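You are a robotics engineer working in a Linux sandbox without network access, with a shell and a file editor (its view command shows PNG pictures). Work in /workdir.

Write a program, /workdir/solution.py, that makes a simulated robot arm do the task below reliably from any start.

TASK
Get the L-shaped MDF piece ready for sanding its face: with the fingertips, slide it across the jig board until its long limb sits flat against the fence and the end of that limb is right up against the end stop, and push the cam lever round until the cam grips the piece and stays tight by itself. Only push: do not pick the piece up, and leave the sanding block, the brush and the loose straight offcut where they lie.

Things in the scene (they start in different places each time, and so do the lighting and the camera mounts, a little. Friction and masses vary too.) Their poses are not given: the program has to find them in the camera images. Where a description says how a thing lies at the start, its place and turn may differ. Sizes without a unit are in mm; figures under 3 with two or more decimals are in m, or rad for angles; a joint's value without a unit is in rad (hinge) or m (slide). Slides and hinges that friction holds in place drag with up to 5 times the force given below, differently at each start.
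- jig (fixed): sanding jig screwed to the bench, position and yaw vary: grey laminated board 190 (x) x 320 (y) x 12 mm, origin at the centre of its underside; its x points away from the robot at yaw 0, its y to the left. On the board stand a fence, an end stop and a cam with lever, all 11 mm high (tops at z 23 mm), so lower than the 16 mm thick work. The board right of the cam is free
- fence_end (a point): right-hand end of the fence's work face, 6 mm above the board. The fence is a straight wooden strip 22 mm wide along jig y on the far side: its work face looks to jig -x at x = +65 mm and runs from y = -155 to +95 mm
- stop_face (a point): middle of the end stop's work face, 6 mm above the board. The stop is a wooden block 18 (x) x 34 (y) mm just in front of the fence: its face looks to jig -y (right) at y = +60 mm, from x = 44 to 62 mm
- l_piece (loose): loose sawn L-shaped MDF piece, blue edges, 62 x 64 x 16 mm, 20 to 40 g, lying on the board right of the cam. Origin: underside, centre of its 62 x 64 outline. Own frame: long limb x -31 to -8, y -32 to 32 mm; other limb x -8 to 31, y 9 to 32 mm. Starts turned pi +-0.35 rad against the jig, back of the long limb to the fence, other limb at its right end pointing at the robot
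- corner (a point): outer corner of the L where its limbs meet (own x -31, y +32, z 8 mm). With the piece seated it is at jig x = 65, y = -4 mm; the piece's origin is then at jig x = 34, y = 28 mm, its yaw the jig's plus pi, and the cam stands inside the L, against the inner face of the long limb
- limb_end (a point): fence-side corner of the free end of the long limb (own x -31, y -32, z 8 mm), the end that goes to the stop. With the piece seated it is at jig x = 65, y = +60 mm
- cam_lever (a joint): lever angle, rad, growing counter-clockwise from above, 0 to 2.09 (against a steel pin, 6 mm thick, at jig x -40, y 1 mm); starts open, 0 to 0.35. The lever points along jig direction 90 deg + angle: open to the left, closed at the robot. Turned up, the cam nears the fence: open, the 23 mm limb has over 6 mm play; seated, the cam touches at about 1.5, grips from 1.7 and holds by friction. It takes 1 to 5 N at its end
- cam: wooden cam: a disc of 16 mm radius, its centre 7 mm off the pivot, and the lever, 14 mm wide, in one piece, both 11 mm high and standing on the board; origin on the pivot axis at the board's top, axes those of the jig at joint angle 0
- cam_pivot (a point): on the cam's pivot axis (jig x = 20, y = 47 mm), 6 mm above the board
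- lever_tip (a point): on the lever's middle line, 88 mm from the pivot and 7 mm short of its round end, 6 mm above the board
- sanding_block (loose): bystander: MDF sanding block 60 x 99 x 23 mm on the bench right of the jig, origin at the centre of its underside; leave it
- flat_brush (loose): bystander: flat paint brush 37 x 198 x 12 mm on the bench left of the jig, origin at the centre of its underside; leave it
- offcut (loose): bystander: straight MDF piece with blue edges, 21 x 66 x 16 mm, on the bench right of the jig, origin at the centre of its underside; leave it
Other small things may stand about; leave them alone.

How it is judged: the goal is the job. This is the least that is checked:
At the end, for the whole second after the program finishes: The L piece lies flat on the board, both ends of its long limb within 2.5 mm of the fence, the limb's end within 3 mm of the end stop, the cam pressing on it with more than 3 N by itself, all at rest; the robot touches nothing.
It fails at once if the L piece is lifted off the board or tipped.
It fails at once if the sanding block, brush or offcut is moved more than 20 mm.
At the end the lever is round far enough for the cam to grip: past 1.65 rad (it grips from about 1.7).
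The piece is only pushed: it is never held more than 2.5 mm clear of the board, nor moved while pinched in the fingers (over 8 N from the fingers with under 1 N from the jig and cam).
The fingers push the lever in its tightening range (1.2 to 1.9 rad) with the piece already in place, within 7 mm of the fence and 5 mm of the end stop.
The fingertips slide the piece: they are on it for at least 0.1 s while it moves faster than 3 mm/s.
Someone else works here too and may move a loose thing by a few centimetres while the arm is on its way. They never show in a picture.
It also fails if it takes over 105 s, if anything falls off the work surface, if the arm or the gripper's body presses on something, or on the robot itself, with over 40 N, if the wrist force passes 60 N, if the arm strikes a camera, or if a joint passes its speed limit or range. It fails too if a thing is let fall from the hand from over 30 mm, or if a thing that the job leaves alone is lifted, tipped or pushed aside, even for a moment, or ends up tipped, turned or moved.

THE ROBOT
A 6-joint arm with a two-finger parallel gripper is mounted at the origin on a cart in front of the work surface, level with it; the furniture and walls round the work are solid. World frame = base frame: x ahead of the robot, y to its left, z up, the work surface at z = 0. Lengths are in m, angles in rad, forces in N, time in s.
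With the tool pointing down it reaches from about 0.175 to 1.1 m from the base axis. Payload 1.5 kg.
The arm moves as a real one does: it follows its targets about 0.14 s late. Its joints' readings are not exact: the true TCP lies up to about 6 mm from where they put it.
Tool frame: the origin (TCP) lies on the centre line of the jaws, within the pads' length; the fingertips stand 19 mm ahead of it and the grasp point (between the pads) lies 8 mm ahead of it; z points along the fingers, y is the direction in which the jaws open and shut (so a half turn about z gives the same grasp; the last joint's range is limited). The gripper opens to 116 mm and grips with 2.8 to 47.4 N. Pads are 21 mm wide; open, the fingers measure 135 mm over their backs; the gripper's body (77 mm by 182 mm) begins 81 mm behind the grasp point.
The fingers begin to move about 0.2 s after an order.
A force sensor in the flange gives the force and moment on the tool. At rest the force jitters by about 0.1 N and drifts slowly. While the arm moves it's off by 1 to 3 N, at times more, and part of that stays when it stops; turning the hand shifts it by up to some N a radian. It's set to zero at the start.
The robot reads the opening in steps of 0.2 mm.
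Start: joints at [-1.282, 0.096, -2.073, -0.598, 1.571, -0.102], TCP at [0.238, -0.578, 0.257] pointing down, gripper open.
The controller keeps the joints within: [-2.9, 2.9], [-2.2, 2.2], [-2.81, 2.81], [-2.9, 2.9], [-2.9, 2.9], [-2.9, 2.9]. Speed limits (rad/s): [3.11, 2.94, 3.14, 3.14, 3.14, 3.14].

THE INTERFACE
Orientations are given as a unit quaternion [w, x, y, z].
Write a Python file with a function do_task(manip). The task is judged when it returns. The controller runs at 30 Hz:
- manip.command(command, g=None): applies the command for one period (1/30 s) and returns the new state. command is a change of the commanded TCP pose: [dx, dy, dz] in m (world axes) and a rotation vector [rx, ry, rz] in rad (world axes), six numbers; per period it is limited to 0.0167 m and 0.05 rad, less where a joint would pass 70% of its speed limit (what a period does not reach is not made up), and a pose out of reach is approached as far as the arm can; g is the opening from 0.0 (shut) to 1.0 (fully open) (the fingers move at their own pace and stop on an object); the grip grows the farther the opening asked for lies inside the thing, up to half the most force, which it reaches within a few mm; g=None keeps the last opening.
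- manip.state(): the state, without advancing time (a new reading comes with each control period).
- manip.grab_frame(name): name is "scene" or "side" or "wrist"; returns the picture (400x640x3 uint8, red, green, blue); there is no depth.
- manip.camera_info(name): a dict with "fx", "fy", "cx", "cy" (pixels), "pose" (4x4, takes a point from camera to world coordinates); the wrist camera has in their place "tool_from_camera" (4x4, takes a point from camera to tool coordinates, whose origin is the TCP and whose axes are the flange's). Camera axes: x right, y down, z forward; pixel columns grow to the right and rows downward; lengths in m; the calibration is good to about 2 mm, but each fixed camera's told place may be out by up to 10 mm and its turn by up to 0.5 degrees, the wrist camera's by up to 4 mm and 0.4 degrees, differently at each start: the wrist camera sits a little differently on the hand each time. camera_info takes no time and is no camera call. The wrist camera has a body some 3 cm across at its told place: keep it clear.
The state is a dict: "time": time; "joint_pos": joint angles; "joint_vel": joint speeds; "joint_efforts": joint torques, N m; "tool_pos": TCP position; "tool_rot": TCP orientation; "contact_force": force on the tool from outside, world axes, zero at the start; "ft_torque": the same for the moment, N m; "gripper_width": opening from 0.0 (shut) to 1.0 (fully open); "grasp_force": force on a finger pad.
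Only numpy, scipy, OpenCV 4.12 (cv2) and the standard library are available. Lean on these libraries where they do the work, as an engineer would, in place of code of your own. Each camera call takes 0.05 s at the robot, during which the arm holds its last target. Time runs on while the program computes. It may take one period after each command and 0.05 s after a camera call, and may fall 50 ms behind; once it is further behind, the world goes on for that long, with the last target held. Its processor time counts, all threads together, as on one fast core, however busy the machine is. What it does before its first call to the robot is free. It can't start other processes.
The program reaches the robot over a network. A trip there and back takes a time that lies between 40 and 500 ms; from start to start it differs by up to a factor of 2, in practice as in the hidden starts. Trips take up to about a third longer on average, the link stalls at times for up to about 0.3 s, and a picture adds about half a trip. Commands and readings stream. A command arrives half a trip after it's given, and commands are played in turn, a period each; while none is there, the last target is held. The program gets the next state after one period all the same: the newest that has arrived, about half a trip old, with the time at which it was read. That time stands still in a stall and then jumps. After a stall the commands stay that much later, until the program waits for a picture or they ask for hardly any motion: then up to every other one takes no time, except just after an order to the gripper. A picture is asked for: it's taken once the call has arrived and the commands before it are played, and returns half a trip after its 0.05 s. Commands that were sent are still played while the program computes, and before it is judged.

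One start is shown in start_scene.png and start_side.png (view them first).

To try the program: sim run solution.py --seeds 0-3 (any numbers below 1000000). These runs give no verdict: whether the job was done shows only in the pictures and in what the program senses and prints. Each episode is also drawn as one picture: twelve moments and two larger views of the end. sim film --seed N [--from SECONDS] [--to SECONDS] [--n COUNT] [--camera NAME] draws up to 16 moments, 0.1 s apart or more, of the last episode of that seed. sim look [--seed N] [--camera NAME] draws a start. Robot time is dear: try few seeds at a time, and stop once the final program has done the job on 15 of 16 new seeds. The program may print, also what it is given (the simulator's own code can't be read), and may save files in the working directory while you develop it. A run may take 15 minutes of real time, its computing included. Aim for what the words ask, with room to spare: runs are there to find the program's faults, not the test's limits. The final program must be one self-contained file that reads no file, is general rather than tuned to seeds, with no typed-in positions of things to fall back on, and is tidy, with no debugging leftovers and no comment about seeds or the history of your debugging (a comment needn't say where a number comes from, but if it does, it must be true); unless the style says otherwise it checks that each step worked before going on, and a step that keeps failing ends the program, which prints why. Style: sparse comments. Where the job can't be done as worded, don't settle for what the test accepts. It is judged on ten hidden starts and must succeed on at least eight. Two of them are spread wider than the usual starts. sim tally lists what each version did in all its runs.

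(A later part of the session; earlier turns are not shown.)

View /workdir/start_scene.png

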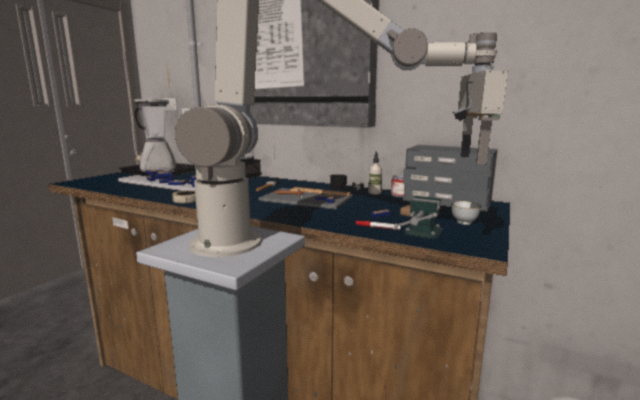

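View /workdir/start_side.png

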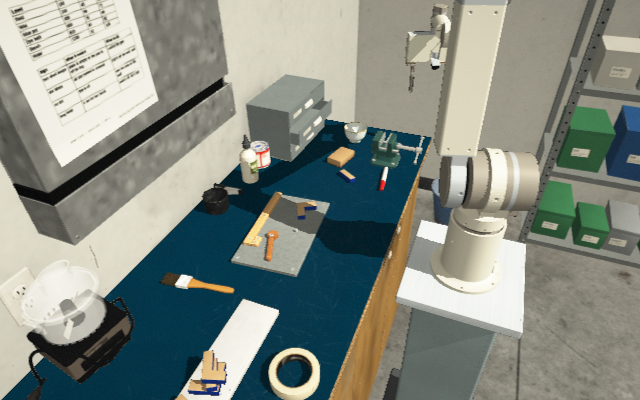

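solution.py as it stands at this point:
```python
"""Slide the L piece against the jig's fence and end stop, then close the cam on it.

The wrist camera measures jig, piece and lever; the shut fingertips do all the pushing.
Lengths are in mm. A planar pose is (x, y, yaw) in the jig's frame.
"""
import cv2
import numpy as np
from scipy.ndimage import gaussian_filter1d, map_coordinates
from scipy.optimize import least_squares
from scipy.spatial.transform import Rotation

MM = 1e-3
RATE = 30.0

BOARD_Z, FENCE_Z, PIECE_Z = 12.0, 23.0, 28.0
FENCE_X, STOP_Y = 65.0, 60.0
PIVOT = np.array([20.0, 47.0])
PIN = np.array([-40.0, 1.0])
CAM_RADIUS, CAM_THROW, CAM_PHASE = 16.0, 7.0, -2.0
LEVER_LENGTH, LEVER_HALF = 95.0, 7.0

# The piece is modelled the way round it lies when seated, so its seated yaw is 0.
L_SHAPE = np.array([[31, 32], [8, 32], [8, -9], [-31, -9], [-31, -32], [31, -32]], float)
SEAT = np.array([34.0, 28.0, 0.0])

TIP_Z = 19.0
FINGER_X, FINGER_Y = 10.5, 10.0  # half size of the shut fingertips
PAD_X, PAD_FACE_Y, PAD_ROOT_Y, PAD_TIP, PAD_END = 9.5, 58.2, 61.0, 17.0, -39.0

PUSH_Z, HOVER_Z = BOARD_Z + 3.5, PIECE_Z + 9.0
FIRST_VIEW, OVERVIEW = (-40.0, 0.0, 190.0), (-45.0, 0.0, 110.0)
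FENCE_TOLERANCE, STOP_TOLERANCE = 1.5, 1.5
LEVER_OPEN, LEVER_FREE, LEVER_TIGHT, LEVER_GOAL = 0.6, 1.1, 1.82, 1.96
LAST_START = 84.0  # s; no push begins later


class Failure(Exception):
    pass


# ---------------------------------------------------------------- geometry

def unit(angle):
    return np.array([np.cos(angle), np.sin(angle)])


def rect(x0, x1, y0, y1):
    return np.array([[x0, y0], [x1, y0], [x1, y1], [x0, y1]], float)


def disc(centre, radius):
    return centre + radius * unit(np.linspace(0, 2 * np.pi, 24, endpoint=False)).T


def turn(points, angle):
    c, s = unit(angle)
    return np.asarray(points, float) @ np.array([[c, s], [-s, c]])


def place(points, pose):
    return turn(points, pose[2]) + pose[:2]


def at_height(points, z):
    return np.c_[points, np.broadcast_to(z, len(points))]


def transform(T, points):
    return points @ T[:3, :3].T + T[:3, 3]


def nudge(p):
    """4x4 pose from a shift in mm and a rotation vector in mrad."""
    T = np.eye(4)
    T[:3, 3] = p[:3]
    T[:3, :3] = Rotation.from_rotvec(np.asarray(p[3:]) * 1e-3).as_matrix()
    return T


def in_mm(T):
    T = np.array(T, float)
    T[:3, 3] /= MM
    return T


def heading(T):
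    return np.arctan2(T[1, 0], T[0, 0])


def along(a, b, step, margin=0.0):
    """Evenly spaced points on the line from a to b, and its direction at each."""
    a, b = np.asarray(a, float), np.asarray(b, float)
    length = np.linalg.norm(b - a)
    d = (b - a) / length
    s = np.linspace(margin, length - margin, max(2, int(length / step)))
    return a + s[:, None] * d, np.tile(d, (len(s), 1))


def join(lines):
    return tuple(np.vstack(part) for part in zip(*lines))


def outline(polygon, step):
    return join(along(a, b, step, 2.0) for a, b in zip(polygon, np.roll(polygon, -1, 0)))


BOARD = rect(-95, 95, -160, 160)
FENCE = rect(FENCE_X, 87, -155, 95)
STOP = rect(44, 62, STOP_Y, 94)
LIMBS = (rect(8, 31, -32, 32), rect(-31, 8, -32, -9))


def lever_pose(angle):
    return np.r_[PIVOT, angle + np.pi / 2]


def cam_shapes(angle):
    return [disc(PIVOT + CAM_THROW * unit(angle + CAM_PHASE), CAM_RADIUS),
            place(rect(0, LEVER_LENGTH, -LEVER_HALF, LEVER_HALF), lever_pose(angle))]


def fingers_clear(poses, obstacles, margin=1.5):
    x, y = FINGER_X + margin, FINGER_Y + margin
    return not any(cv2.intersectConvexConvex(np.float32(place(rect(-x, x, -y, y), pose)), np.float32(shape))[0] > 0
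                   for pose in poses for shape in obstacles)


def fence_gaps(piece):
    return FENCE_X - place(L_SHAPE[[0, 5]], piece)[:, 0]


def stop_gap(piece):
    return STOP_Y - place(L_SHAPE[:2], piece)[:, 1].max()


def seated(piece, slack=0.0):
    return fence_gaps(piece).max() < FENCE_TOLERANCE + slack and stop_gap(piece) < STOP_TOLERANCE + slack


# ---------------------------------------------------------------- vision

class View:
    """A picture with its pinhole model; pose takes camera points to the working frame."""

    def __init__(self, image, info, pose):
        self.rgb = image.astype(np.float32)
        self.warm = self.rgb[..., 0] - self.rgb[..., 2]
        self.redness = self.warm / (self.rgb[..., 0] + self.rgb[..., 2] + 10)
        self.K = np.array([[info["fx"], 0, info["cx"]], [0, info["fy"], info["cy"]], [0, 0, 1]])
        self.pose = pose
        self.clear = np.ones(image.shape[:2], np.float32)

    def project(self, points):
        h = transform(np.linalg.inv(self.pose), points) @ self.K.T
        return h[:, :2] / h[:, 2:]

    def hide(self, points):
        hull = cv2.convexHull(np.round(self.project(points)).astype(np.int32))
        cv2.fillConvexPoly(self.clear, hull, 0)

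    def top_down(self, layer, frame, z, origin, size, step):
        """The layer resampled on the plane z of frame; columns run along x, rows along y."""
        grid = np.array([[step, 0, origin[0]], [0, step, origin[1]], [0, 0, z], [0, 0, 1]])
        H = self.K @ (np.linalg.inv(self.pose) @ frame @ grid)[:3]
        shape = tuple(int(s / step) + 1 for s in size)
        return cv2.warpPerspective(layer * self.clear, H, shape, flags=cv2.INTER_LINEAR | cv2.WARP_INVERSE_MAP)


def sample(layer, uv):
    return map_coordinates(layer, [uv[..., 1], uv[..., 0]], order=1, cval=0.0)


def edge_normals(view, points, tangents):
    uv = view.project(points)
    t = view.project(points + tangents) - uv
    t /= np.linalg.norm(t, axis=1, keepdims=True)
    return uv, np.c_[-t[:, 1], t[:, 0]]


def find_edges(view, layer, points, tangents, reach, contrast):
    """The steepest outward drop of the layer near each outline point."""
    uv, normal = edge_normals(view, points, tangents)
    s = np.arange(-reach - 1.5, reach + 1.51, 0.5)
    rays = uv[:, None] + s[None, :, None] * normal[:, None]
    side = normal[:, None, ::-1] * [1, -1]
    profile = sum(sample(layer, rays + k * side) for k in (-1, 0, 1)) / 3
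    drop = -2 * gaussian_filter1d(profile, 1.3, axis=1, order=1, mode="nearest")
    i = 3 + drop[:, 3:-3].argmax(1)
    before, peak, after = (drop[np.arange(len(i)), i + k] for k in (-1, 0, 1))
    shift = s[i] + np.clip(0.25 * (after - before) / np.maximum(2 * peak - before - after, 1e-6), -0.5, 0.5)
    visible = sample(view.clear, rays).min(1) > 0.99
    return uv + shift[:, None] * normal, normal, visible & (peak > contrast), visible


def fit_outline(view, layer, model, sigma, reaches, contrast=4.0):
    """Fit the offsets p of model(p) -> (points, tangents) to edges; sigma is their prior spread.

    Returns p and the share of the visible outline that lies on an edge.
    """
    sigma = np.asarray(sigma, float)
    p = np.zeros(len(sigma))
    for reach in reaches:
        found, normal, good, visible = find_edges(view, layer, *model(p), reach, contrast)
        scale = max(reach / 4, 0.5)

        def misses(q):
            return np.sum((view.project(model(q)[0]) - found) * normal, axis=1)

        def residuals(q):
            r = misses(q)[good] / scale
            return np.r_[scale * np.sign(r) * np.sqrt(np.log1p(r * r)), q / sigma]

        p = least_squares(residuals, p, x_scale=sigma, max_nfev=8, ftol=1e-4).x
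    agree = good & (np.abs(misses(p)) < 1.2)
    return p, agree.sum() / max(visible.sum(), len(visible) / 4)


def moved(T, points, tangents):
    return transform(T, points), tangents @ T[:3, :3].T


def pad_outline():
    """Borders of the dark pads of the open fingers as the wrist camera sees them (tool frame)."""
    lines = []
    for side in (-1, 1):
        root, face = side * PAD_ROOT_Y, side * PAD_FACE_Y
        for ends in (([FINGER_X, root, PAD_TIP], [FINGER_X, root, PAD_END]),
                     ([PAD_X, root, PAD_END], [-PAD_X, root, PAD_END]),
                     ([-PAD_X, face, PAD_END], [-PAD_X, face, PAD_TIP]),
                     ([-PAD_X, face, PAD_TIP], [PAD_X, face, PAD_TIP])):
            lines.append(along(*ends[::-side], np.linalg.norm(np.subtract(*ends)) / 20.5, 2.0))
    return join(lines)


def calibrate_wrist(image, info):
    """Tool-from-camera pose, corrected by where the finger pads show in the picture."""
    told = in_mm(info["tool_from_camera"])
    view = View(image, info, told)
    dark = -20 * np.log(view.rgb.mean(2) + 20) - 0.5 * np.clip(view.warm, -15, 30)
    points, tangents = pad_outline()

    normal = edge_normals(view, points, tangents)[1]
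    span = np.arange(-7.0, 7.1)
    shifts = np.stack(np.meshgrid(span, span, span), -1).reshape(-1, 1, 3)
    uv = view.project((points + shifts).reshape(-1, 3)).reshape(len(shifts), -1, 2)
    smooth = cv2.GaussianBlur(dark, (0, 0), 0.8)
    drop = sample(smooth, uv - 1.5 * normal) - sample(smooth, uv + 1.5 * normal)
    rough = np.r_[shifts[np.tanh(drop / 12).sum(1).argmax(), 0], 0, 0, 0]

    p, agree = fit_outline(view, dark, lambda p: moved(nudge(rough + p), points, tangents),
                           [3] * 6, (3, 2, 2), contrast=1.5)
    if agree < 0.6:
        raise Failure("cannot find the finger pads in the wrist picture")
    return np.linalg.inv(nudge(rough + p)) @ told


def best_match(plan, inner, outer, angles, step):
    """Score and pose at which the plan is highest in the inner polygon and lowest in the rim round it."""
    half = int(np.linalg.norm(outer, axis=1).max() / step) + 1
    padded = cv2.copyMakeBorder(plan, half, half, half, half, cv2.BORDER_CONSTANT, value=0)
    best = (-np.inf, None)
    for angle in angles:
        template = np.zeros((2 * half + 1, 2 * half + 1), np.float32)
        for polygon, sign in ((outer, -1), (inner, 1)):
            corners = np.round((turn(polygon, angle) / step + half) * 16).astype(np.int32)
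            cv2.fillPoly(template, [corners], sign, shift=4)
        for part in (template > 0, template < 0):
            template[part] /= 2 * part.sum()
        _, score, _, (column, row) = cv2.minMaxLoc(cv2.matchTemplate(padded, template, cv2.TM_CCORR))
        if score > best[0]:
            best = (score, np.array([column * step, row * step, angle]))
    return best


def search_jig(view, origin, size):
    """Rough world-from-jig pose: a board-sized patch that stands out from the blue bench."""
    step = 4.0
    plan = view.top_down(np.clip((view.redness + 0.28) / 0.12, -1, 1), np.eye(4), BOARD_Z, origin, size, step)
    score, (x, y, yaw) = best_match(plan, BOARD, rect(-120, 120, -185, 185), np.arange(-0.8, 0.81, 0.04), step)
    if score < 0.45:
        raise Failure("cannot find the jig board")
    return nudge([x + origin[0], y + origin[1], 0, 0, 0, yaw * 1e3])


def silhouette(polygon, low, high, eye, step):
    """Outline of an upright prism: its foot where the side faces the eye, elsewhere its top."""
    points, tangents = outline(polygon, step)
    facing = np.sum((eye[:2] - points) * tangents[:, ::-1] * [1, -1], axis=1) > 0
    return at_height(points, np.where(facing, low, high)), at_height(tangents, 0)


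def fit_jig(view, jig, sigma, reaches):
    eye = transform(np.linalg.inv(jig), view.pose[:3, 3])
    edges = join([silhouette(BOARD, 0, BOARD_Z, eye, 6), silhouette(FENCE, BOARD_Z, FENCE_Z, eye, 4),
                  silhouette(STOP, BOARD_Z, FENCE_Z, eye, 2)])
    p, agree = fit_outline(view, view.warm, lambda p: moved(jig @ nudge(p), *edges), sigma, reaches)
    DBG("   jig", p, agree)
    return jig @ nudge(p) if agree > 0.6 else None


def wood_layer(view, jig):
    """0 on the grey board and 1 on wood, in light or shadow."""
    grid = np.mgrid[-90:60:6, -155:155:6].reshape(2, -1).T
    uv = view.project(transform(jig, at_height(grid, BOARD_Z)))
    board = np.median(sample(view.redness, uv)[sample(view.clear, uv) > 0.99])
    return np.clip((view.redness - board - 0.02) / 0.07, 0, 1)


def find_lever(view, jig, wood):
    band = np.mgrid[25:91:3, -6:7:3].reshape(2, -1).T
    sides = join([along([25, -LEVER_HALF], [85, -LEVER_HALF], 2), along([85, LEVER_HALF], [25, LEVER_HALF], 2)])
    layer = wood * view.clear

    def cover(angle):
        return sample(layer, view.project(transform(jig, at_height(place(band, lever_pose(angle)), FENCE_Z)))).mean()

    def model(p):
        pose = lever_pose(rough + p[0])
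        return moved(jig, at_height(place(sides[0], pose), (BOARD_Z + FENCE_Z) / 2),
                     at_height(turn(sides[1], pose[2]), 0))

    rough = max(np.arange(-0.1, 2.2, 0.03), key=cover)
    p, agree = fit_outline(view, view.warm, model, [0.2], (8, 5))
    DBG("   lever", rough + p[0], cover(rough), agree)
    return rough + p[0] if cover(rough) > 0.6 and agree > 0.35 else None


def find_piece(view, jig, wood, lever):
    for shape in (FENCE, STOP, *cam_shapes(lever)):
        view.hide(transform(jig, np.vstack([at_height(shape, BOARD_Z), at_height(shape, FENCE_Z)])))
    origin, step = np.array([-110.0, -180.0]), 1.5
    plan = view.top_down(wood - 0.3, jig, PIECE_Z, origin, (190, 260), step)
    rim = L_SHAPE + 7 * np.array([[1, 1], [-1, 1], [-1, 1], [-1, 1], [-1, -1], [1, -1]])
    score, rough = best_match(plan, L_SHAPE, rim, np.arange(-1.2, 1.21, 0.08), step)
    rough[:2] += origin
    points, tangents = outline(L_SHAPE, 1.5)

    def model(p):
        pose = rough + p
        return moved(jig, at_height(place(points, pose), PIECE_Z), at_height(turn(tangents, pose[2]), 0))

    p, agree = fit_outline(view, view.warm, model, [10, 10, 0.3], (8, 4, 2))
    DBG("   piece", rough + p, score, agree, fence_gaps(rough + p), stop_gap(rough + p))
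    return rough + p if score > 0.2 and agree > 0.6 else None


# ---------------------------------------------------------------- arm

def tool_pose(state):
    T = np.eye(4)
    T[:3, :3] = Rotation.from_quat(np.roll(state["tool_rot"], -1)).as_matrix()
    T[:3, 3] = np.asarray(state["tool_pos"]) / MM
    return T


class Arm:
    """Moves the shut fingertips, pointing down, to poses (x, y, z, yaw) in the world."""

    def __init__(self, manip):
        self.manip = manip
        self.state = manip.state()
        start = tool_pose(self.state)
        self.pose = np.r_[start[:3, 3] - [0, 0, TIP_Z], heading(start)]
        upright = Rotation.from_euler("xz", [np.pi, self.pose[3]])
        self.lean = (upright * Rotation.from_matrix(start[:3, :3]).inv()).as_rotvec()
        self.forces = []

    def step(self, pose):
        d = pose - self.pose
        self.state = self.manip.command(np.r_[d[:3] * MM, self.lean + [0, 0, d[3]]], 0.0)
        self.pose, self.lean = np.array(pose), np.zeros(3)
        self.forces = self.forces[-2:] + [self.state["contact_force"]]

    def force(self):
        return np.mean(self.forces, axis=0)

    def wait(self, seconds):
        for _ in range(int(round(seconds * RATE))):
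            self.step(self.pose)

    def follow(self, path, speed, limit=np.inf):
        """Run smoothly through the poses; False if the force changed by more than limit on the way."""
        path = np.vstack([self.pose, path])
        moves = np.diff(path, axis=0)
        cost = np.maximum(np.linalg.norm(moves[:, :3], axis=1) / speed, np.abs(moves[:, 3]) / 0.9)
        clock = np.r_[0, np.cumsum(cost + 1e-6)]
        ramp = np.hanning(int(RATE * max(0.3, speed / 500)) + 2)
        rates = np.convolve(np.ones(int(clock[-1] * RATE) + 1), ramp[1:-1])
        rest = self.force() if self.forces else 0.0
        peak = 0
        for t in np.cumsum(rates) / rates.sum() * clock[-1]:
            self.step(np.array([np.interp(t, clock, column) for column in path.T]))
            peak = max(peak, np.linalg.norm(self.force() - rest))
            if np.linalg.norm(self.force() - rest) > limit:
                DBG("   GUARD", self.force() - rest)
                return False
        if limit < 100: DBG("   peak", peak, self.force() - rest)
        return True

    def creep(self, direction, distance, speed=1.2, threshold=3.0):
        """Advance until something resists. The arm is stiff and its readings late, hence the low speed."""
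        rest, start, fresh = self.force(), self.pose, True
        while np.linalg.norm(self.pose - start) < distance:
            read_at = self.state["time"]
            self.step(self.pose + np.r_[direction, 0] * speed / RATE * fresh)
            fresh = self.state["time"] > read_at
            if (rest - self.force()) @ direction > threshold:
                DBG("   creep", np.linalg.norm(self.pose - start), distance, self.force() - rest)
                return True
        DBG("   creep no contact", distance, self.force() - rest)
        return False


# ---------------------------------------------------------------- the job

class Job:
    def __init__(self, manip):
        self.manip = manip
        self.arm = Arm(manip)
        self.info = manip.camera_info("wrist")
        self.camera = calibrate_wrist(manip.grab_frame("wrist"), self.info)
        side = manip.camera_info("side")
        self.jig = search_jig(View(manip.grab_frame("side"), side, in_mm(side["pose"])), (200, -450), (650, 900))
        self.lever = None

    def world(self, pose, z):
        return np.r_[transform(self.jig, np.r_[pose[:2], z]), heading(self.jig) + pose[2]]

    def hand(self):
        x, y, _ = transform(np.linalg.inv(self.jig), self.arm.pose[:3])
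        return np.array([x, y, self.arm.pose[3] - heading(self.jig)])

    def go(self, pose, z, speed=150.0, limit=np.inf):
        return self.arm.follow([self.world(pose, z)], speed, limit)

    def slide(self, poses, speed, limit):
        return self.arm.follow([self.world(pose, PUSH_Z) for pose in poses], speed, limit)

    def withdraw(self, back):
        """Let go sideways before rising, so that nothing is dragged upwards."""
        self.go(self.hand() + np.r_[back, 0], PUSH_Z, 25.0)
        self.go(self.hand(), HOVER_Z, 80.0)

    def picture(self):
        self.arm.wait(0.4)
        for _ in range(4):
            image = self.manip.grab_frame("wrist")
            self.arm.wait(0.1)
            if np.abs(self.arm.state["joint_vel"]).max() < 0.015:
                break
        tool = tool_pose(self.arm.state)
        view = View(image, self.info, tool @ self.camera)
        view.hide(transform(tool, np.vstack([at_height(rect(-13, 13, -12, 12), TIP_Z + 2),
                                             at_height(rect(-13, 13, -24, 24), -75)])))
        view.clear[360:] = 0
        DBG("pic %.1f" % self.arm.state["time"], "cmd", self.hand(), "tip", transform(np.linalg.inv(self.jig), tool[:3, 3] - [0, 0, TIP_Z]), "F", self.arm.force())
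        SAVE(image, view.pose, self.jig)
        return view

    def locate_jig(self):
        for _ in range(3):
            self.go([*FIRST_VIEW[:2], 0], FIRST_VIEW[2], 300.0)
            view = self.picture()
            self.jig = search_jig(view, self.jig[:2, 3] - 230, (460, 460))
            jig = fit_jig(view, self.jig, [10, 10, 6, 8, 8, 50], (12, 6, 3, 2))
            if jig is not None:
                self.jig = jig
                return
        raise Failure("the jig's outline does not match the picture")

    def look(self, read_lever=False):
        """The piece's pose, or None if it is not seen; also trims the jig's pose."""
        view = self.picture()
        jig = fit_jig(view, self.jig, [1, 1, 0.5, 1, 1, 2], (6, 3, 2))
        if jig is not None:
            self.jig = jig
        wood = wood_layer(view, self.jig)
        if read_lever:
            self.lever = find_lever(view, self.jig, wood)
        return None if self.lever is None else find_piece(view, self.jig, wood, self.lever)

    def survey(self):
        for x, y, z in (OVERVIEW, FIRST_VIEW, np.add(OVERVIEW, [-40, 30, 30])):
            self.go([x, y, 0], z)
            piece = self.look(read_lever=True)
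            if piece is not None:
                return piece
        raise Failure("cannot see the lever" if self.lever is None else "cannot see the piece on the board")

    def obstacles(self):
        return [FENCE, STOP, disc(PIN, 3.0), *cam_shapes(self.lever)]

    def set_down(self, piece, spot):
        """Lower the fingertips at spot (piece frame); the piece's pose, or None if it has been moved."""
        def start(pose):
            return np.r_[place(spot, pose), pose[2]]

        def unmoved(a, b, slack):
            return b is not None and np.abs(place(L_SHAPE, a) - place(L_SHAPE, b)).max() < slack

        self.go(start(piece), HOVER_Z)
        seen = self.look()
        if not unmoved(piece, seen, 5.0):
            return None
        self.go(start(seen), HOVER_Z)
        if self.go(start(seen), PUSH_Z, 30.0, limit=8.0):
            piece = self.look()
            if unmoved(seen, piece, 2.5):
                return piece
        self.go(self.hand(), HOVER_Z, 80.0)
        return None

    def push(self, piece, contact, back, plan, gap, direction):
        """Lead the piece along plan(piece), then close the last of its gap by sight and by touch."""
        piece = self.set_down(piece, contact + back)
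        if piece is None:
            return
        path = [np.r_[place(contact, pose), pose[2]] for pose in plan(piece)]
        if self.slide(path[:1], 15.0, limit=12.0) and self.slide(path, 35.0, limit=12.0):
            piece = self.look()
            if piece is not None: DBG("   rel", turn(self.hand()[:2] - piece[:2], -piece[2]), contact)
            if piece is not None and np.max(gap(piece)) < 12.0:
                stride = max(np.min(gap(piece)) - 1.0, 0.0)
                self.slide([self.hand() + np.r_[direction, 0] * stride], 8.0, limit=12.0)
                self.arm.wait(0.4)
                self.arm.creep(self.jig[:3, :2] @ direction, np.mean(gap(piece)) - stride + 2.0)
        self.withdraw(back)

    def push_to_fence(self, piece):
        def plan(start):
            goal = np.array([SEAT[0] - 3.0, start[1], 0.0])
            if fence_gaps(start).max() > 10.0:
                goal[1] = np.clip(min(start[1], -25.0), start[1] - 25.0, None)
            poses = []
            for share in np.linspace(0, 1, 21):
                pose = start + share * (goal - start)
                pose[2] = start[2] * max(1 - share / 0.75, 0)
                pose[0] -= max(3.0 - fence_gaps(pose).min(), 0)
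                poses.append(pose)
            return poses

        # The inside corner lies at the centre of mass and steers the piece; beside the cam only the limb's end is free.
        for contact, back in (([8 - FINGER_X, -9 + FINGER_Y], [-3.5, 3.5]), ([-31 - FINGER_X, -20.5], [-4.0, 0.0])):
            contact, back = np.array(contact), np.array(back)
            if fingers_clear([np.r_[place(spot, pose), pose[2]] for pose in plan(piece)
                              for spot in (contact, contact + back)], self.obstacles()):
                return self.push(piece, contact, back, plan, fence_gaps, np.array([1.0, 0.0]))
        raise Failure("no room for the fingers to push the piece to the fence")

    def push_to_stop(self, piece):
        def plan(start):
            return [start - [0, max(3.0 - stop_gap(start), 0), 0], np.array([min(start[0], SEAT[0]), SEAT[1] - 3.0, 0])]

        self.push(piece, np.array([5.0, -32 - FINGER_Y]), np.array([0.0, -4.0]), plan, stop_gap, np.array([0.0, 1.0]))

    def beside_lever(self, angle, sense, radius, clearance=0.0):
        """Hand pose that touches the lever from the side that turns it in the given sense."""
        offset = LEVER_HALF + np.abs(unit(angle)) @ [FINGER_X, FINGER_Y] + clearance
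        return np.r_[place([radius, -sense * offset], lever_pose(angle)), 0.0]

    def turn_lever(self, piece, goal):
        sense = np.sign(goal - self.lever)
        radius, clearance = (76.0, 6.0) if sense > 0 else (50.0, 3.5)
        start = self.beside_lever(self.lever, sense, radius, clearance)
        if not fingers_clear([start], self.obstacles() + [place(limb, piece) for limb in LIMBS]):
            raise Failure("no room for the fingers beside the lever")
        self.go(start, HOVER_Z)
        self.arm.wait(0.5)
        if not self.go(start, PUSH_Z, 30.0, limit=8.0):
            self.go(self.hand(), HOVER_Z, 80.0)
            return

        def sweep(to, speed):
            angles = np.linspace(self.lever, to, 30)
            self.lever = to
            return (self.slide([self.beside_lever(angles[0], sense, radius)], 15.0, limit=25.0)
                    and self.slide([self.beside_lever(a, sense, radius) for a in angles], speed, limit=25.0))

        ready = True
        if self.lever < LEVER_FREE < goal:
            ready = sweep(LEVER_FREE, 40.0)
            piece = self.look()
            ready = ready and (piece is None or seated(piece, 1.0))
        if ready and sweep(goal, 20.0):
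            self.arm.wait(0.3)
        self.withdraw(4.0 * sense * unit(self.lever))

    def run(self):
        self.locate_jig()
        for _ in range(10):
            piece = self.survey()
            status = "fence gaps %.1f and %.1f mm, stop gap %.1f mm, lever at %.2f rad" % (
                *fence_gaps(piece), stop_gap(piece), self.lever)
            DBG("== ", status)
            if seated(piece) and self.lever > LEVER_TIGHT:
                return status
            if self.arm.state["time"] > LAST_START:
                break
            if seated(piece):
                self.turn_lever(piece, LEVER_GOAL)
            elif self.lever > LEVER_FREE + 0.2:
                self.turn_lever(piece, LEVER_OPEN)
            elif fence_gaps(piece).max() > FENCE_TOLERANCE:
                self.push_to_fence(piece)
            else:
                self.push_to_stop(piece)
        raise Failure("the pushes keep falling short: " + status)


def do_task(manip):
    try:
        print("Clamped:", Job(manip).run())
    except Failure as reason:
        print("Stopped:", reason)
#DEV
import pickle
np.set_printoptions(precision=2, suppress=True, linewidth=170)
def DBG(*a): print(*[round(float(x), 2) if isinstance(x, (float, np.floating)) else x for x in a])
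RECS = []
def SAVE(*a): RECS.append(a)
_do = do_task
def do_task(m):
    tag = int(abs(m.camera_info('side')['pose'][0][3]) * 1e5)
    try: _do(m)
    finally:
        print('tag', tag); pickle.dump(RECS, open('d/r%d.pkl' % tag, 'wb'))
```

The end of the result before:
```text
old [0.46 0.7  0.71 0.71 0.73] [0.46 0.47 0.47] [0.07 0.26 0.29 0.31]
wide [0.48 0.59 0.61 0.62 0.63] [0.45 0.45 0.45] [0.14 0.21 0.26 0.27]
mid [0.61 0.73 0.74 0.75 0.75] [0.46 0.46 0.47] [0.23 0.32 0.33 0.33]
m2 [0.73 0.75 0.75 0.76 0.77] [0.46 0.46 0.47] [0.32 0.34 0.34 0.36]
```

```bash
cd /workdir; python3 - <<'E'
s=open('dev.py').read()
def rep(a,b):
    global s
    assert s.count(a)==1,a
    s=s.replace(a,b)
rep("(view.redness + 0.28) / 0.12","(view.redness + 0.19) / 0.14")
rep("if score < 0.45:","if score < 0.5:")
rep('''            return [start - [0, max(3.0 - stop_gap(start), 0), 0], np.array([min(start[0], SEAT[0]), SEAT[1] - 3.0, 0])]
''','''            travel = stop_gap(start) - 3.0
            # Bearing slightly towards the fence keeps the piece on it.
            return [start + [0, min(travel, 0), 0], np.array([start[0] + 0.022 * travel, start[1] + travel, 0])]
''')
open('dev.py','w').write(s)
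E
cat > summ.sh <<'E'
grep -E -e '^seed [0-9]+:' -e 'peaks' -e '==' -e GUARD -e 'creep' -e Stopped -e tag -e 'peak ([2-9]|[1-9][0-9])' -e Error -e Trace -e File
E
sim run dev.py --seeds 159,115,137,144,3 > o1.txt; sh summ.sh < o1.txt || head o1.txt
```

```text
seed 159: ran (50.17 s, 0.17 s of it while the program computed)
  peaks (forces smoothed over 0.04 s; joint_speed as a share of its limit): {'wrist_N': 12.26, 'joint_speed': 0.34}
    ==  fence gaps 87.2 and 50.1 mm, stop gap 108.5 mm, lever at 0.06 rad
       creep 15.6 2.03 3.33 [-1.97  0.78  0.13]
    ==  fence gaps 0.0 and 0.2 mm, stop gap 119.8 mm, lever at 0.06 rad
       creep 31.2 1.53 3.0 [-0.35 -2.01  0.03]
    ==  fence gaps 0.2 and 0.4 mm, stop gap 0.1 mm, lever at 0.06 rad
       peak 2.78 [ 2.03  0.85 -0.43]
       peak 3.87 [0.94 3.3  0.02]
    ==  fence gaps -0.0 and 0.1 mm, stop gap 0.1 mm, lever at 1.95 rad
    tag 6975
seed 115: ran (52.14 s, 0.06 s of it while the program computed)
  peaks (forces smoothed over 0.04 s; joint_speed as a share of its limit): {'wrist_N': 9.23, 'joint_speed': 0.2}
    ==  fence gaps 80.2 and 88.2 mm, stop gap 114.5 mm, lever at 0.08 rad
       creep 17.3 2.93 4.03 [-2.65 -0.65  0.91]
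    ==  fence gaps 0.1 and 0.3 mm, stop gap 113.1 mm, lever at 0.08 rad
       creep 33.1 1.93 3.0 [-0.25 -2.19 -0.32]
    ==  fence gaps 0.1 and 0.2 mm, stop gap -0.0 mm, lever at 0.08 rad
       peak 2.53 [1.68 0.73 0.17]
       peak 5.03 [0.89 4.95 0.13]
    ==  fence gaps -0.2 and -0.1 mm, stop gap 0.0 mm, lever at 1.94 rad
    tag 6142
seed 137: ran (50.4 s, 0.41 s of it while the program computed)
  peaks (forces smoothed over 0.04 s; joint_speed as a share of its limit): {'wrist_N': 7.14, 'joint_speed': 0.21}
    ==  fence gaps 74.9 and 86.3 mm, stop gap 123.7 mm, lever at 0.03 rad
       creep 15.8 2.33 3.8 [-2.14 -0.55  0.1 ]
    ==  fence gaps -0.0 and 0.1 mm, stop gap 123.1 mm, lever at 0.02 rad
       creep 31.5 1.7 3.0 [-0.04 -2.29  0.11]
    ==  fence gaps -0.0 and 0.3 mm, stop gap 0.1 mm, lever at 0.03 rad
       peak 3.5 [2.48 0.84 0.08]
       peak 5.57 [-3.18  3.3  -1.9 ]
    ==  fence gaps -0.1 and 0.0 mm, stop gap 0.1 mm, lever at 1.95 rad
    tag 7094
seed 144: ran (51.36 s, 0.29 s of it while the program computed)
  peaks (forces smoothed over 0.04 s; joint_speed as a share of its limit): {'wrist_N': 8.89, 'joint_speed': 0.2}
    ==  fence gaps 63.7 and 55.1 mm, stop gap 134.2 mm, lever at 0.18 rad
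       creep 15.9 2.0 3.32 [-2.01  0.49  0.41]
    ==  fence gaps -0.0 and 0.2 mm, stop gap 137.9 mm, lever at 0.18 rad
       creep 32.6 1.93 3.0 [-0.88 -2.09  0.14]
    ==  fence gaps 0.2 and 0.0 mm, stop gap 0.1 mm, lever at 0.18 rad
       peak 2.11 [ 2.02  0.24 -0.55]
       peak 4.3 [1.26 3.82 0.33]
    ==  fence gaps -0.1 and 0.1 mm, stop gap 0.2 mm, lever at 1.95 rad
    tag 6619
seed 3: ran (51.0 s)
  peaks (forces smoothed over 0.04 s; joint_speed as a share of its limit): {'wrist_N': 5.96, 'joint_speed': 0.21}
    ==  fence gaps 42.3 and 57.5 mm, stop gap 137.6 mm, lever at 0.26 rad
       creep 15.9 3.0 4.11 [-2.1   0.28  0.95]
    ==  fence gaps -0.1 and -0.1 mm, stop gap 136.4 mm, lever at 0.26 rad
       creep 32.4 1.83 3.0 [-0.41 -2.06 -0.16]
    ==  fence gaps 0.1 and 0.5 mm, stop gap 0.0 mm, lever at 0.26 rad
       peak 2.93 [ 2.31  0.26 -0.23]
       peak 4.08 [ 0.23  4.   -0.01]
    ==  fence gaps 0.0 and -0.0 mm, stop gap 0.0 mm, lever at 1.94 rad
    tag 5168
```

```bash
cd /workdir; cat > t7.py <<'E'
import dev,pickle
from dev import *
r=pickle.load(open('d/p5216.pkl','rb')); si=r[0]['info']
o=[]
for s in range(100,160):
    v=View(cv2.imread(f'lk/s{s}.png')[:,:,::-1],si,in_mm(si['pose']))
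    J=search_jig(v,(200,-450),(650,900))
    im=np.dstack([v.top_down(v.rgb[...,c],J,14,(-110,-270),(240,280),1.6) for c in (2,1,0)])
    o.append(im.astype(np.uint8))
cv2.imwrite('m.png',np.vstack([np.hstack(o[i:i+10]) for i in range(0,60,10)]))
E
python3 t7.py; sim film --seed 159 --from 0 --to 7.5 --n 16 --camera side
```

View /workdir/m.png

```text
picture: /workdir/pics/part_2_159.png
```

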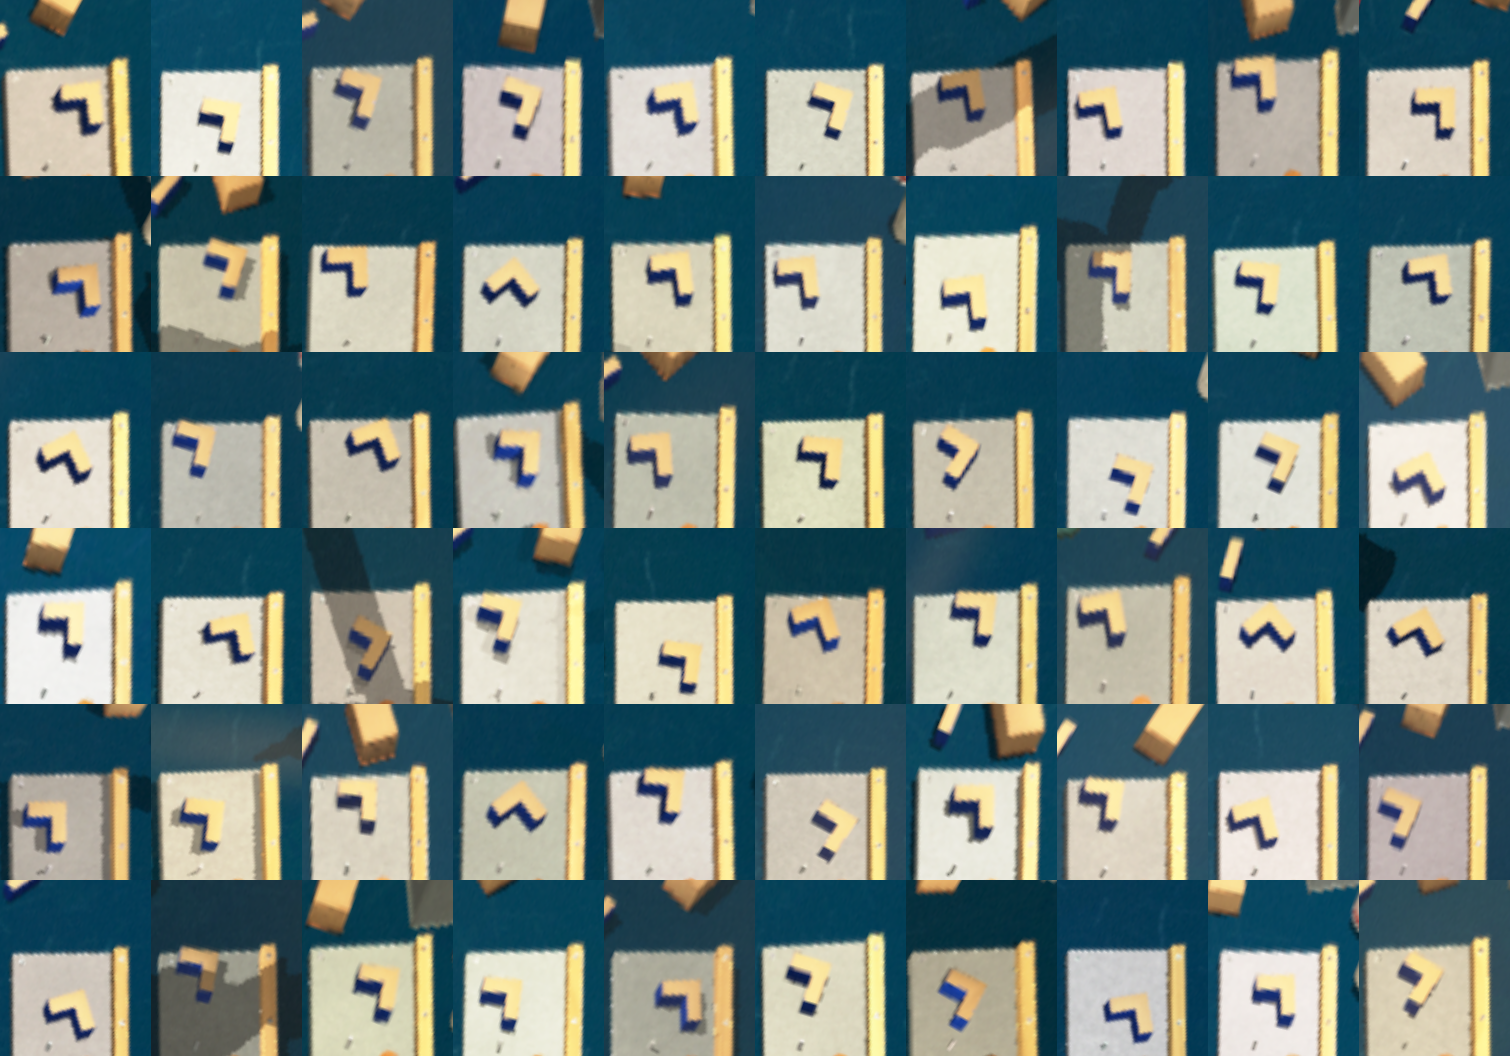

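```bash
cd /workdir; python3 - <<'E'
s=open('dev.py').read()
i=s.index("        def plan(start):\n            goal = np.array([SEAT[0] - 3.0"); j=s.index("        # The inside corner")
s=s[:i]+'''        def plan(start):
            travel = SEAT[0] - 3.0 - start[0]
            # Arrive clear of the cam, and with room on the board for the fingers behind the piece.
            veer = np.clip(np.clip(start[1], -100.0, -25.0) - start[1], -0.5 * travel, 0.25 * travel)
            veer *= travel > 10.0
            poses = []
            for share in np.linspace(0, 1, 21):
                pose = start + [travel * share, veer * share ** 1.5, -start[2] * min(share / 0.7, 1)]
                pose[0] -= max(3.0 - fence_gaps(pose).min(), 0)
                poses.append(pose)
            return poses

'''+s[j:]
open('dev.py','w').write(s)
E
sed -i "s/-e tag/-e tag -e rel/" summ.sh
sim run dev.py --seeds 113,138,111,151,145 > o1.txt; sh summ.sh < o1.txt
```

View /workdir/pics/part_2_159.png

```text
seed 113: ran (62.2 s, 0.61 s of it while the program computed)
  peaks (forces smoothed over 0.04 s; joint_speed as a share of its limit): {'wrist_N': 12.93, 'joint_speed': 0.26}
    ==  fence gaps 45.4 and 85.8 mm, stop gap 116.9 mm, lever at 0.02 rad
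       peak 2.79 [-2.29 -0.98 -0.06]
       rel [-2.84 18.22] [-1.9  1.2]
    ==  fence gaps 3.1 and 24.2 mm, stop gap 126.8 mm, lever at 0.02 rad
       rel [-3.24  3.89] [-1.9  1.2]
       creep 26.9 2.97 3.77 [-2.   -0.53  0.23]
    ==  fence gaps 0.1 and 1.0 mm, stop gap 123.2 mm, lever at 0.02 rad
       rel [  7.19 -41.17] [  5. -42.]
       creep 43.0 1.83 3.0 [-0.72 -2.29 -0.34]
    ==  fence gaps 0.4 and 0.3 mm, stop gap -0.0 mm, lever at 0.02 rad
       peak 3.71 [ 2.58  1.1  -0.2 ]
       peak 5.87 [ 0.52  5.53 -0.81]
    ==  fence gaps -0.0 and 0.1 mm, stop gap 0.0 mm, lever at 1.94 rad
    tag 5878
seed 138: ran (61.98 s, 0.78 s of it while the program computed)
  peaks (forces smoothed over 0.04 s; joint_speed as a share of its limit): {'wrist_N': 5.98, 'joint_speed': 0.26}
    ==  fence gaps 36.4 and 76.6 mm, stop gap 131.8 mm, lever at 0.03 rad
       peak 2.36 [-2.32 -0.37 -0.21]
       rel [19.39  2.84] [-1.9  1.2]
    ==  fence gaps 0.1 and 42.8 mm, stop gap 148.1 mm, lever at 0.03 rad
       peak 2.18 [-2.1  -0.24 -0.53]
       rel [-3.3   8.94] [-1.9  1.2]
       creep 26.6 2.77 5.23 [-2.36  0.46  2.24]
    ==  fence gaps -0.2 and 0.1 mm, stop gap 140.7 mm, lever at 0.03 rad
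       rel [  8.12 -41.25] [  5. -42.]
       creep 43.0 1.77 3.0 [ 0.06 -2.3   1.01]
    ==  fence gaps -0.1 and 0.3 mm, stop gap -0.1 mm, lever at 0.03 rad
       peak 3.47 [2.08 1.16 0.21]
       peak 4.26 [-0.43  4.23  0.24]
    ==  fence gaps -0.2 and -0.1 mm, stop gap -0.1 mm, lever at 1.92 rad
    tag 5155
seed 111: ran (49.83 s, 0.88 s of it while the program computed)
  peaks (forces smoothed over 0.04 s; joint_speed as a share of its limit): {'wrist_N': 5.77, 'joint_speed': 0.23}
    ==  fence gaps 46.9 and 27.5 mm, stop gap 127.5 mm, lever at 0.09 rad
       rel [-2.63  2.1 ] [-1.9  1.2]
       creep 15.3 2.37 3.72 [-2.59 -1.04  0.9 ]
    ==  fence gaps 0.0 and 0.2 mm, stop gap 128.4 mm, lever at 0.09 rad
       rel [  7.39 -41.33] [  5. -42.]
       creep 31.0 1.67 3.0 [-0.02 -2.25  1.04]
    ==  fence gaps 0.3 and 0.4 mm, stop gap 0.0 mm, lever at 0.09 rad
       peak 2.83 [1.86 0.72 0.07]
       peak 5.03 [1.17 4.36 0.31]
    ==  fence gaps -0.1 and 0.0 mm, stop gap 0.1 mm, lever at 1.94 rad
    tag 7009
seed 151: ran (49.8 s, 0.21 s of it while the program computed)
  peaks (forces smoothed over 0.04 s; joint_speed as a share of its limit): {'wrist_N': 5.42, 'joint_speed': 0.23}
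    ==  fence gaps 81.8 and 70.8 mm, stop gap 134.8 mm, lever at 0.16 rad
       rel [-2.5   1.58] [-1.9  1.2]
       creep 15.5 1.67 3.32 [-2.02 -0.53  0.61]
    ==  fence gaps -0.0 and 0.2 mm, stop gap 128.7 mm, lever at 0.16 rad
       rel [  7.63 -41.22] [  5. -42.]
       creep 31.1 1.53 3.0 [-0.02 -2.16  0.06]
    ==  fence gaps 0.4 and 0.4 mm, stop gap 0.1 mm, lever at 0.16 rad
       peak 3.41 [ 1.92  0.97 -0.03]
       peak 4.08 [-0.39  3.97  0.21]
    ==  fence gaps -0.2 and -0.1 mm, stop gap 0.1 mm, lever at 1.94 rad
    tag 5059
seed 145: ran (47.35 s, 0.11 s of it while the program computed)
  peaks (forces smoothed over 0.04 s; joint_speed as a share of its limit): {'wrist_N': 6.29, 'joint_speed': 0.31}
    ==  fence gaps 60.7 and 24.9 mm, stop gap 74.1 mm, lever at 0.09 rad
       rel [-2.6  1.8] [-1.9  1.2]
       creep 14.3 1.6 3.19 [-2.04  0.04  1.94]
    ==  fence gaps -0.2 and -0.1 mm, stop gap 86.8 mm, lever at 0.09 rad
       rel [  7.34 -41.42] [  5. -42.]
       creep 28.7 1.73 3.0 [-0.12 -2.06  0.6 ]
    ==  fence gaps 0.1 and 0.1 mm, stop gap -0.0 mm, lever at 0.09 rad
       peak 3.61 [2.48 1.12 0.15]
       peak 4.73 [ 1.06  4.58 -0.56]
    ==  fence gaps -0.2 and -0.1 mm, stop gap 0.0 mm, lever at 1.94 rad
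    tag 6479
```

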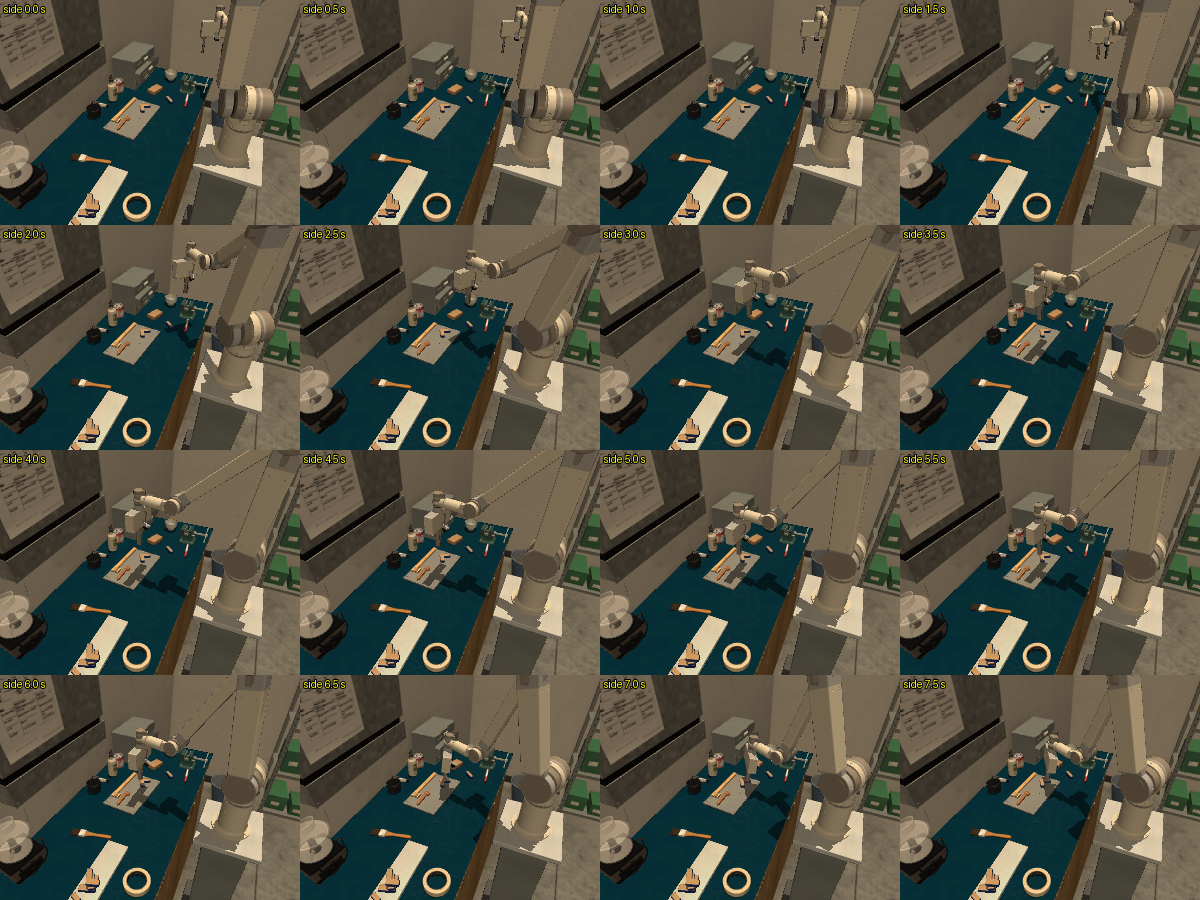

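```bash
cd /workdir; grep -A32 '^seed 138: ' o1.txt; grep -A26 '^seed 113: ' o1.txt | tail -19; sim film --seed 138 --from 9.8 --to 15 --n 16 --camera wrist
```

View /workdir/pics/part_3_138.png

```text
seed 138: ran (61.98 s, 0.78 s of it while the program computed)
  peaks (forces smoothed over 0.04 s; joint_speed as a share of its limit): {'wrist_N': 5.98, 'joint_speed': 0.26}
  printed:
    pic 4.4 cmd [-40.   0.   0.] tip [-40.11  -0.63 190.73] F [-2.41  0.23 -0.03]
       jig [ 0.3   0.66  4.46 -3.21 -8.47 14.04] 0.99
    pic 6.0 cmd [-45.  -0.   0.] tip [-44.71  -0.57 110.99] F [-1.59  0.29  0.29]
       jig [-1.48 -0.81 -0.94 -0.12 -0.2  -2.09] 0.97
       lever 0.03 1.0 1.0
       piece [-15.79 -91.72  -0.67] 0.46 1.0 [36.42 76.62] 131.79
    ==  fence gaps 36.4 and 76.6 mm, stop gap 131.8 mm, lever at 0.03 rad
    pic 7.9 cmd [-17.48 -84.37  -0.67] tip [-17.49 -84.87  38.2 ] F [-1.3   0.59 -0.34]
       jig [ 0.67 -1.09  0.24 -0.1  -0.17  1.03] 1.0
       piece [-15.82 -91.48  -0.67] 0.36 1.0 [36.44 76.74] 131.59
       peak 1.1 [-0.03 -0.02  0.71]
    pic 9.9 cmd [-17.5  -84.12  -0.67] tip [-17.52 -84.91  16.65] F [-0.99  0.37 -0.03]
       jig [-0.71  0.47 -0.33  0.08 -0.07  0.21] 1.0
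       piece [-15.68 -91.59  -0.67] 0.33 1.0 [36.3  76.64] 131.73
       peak 0.34 [-0.09  0.17  0.16]
       peak 2.36 [-2.32 -0.37 -0.21]
    pic 12.9 cmd [ 29.1  -90.39   0.  ] tip [ 28.01 -90.6   15.94] F [-8.39 -0.66  1.45]
       jig [ 0.27  0.63 -0.31  0.14 -0.12 -0.1 ] 0.99
       piece [  18.42 -107.61    0.86] 0.25 0.66 [51.02  1.89] 123.06
       rel [19.39  2.84] [-1.9  1.2]
    pic 16.5 cmd [-45.  -0.   0.] tip [-44.91  -0.43 110.76] F [-2.12  0.22  0.02]
       jig [ 0.43  0.09  0.68 -0.17 -0.11 -0.18] 0.97
       lever 0.03 1.0 1.0
       piece [  20.32 -106.62   -0.72] 0.46 1.0 [ 0.06 42.77] 148.07
    ==  fence gaps 0.1 and 42.8 mm, stop gap 148.1 mm, lever at 0.03 rad
    pic 18.5 cmd [ 19.   -99.19  -0.72] tip [ 18.92 -99.44  38.01] F [-1.31  0.88 -0.28]
       jig [ 0.08 -1.48 -0.19  0.07 -0.1  -0.91] 1.0
       piece [  20.3  -106.44   -0.72] 0.35 1.0 [ 0.09 42.81] 147.9
       peak 1.07 [ 0.49 -0.15  0.36]
    pic 20.5 cmd [ 18.98 -99.01  -0.72] tip [ 19.08 -99.55  16.64] F [-1.18  0.45  0.21]
       piece [-24.75 -76.72  -0.68] 0.45 1.0 [45.36 85.83] 116.94
    ==  fence gaps 45.4 and 85.8 mm, stop gap 116.9 mm, lever at 0.02 rad
    pic 8.1 cmd [-26.41 -69.36  -0.68] tip [-26.33 -69.86  38.19] F [-1.94  0.82 -0.22]
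       jig [ 0.37 -0.34 -0.05 -0.02  0.15 -0.4 ] 1.0
       piece [-24.54 -76.71  -0.68] 0.34 1.0 [45.13 85.75] 117.0
       peak 0.73 [ 0.43 -0.15  0.12]
    pic 10.1 cmd [-26.17 -69.35  -0.68] tip [-26.   -69.83  16.65] F [-1.81  0.7   0.1 ]
       jig [-0.58  0.44 -0.29  0.02  0.22  0.22] 1.0
       piece [-24.5  -76.77  -0.68] 0.33 1.0 [45.08 85.69] 117.06
       peak 0.26 [ 0.13 -0.07 -0.02]
       peak 2.79 [-2.29 -0.98 -0.06]
    pic 13.3 cmd [ 29.1  -75.57   0.  ] tip [ 26.39 -77.06  15.2 ] F [-14.57  -2.02   5.91]
       jig [ 0.29  0.15 -0.57  0.03 -0.03 -0.16] 0.98
       piece [ 22.13 -92.9   -0.53] 0.27 1.0 [-0.16 32.28] 129.28
       rel [-2.84 18.22] [-1.9  1.2]
    pic 17.0 cmd [-45.  -0.   0.] tip [-44.82  -0.4  110.77] F [-2.67 -0.2  -0.07]
       jig [ 0.44 -0.02  1.09 -0.42 -0.07  0.24] 0.98
       lever 0.02 1.0 1.0
       piece [ 22.08 -94.53  -0.33] 0.46 1.0 [ 3.06 24.18] 126.81
picture: /workdir/pics/part_3_138.png
```

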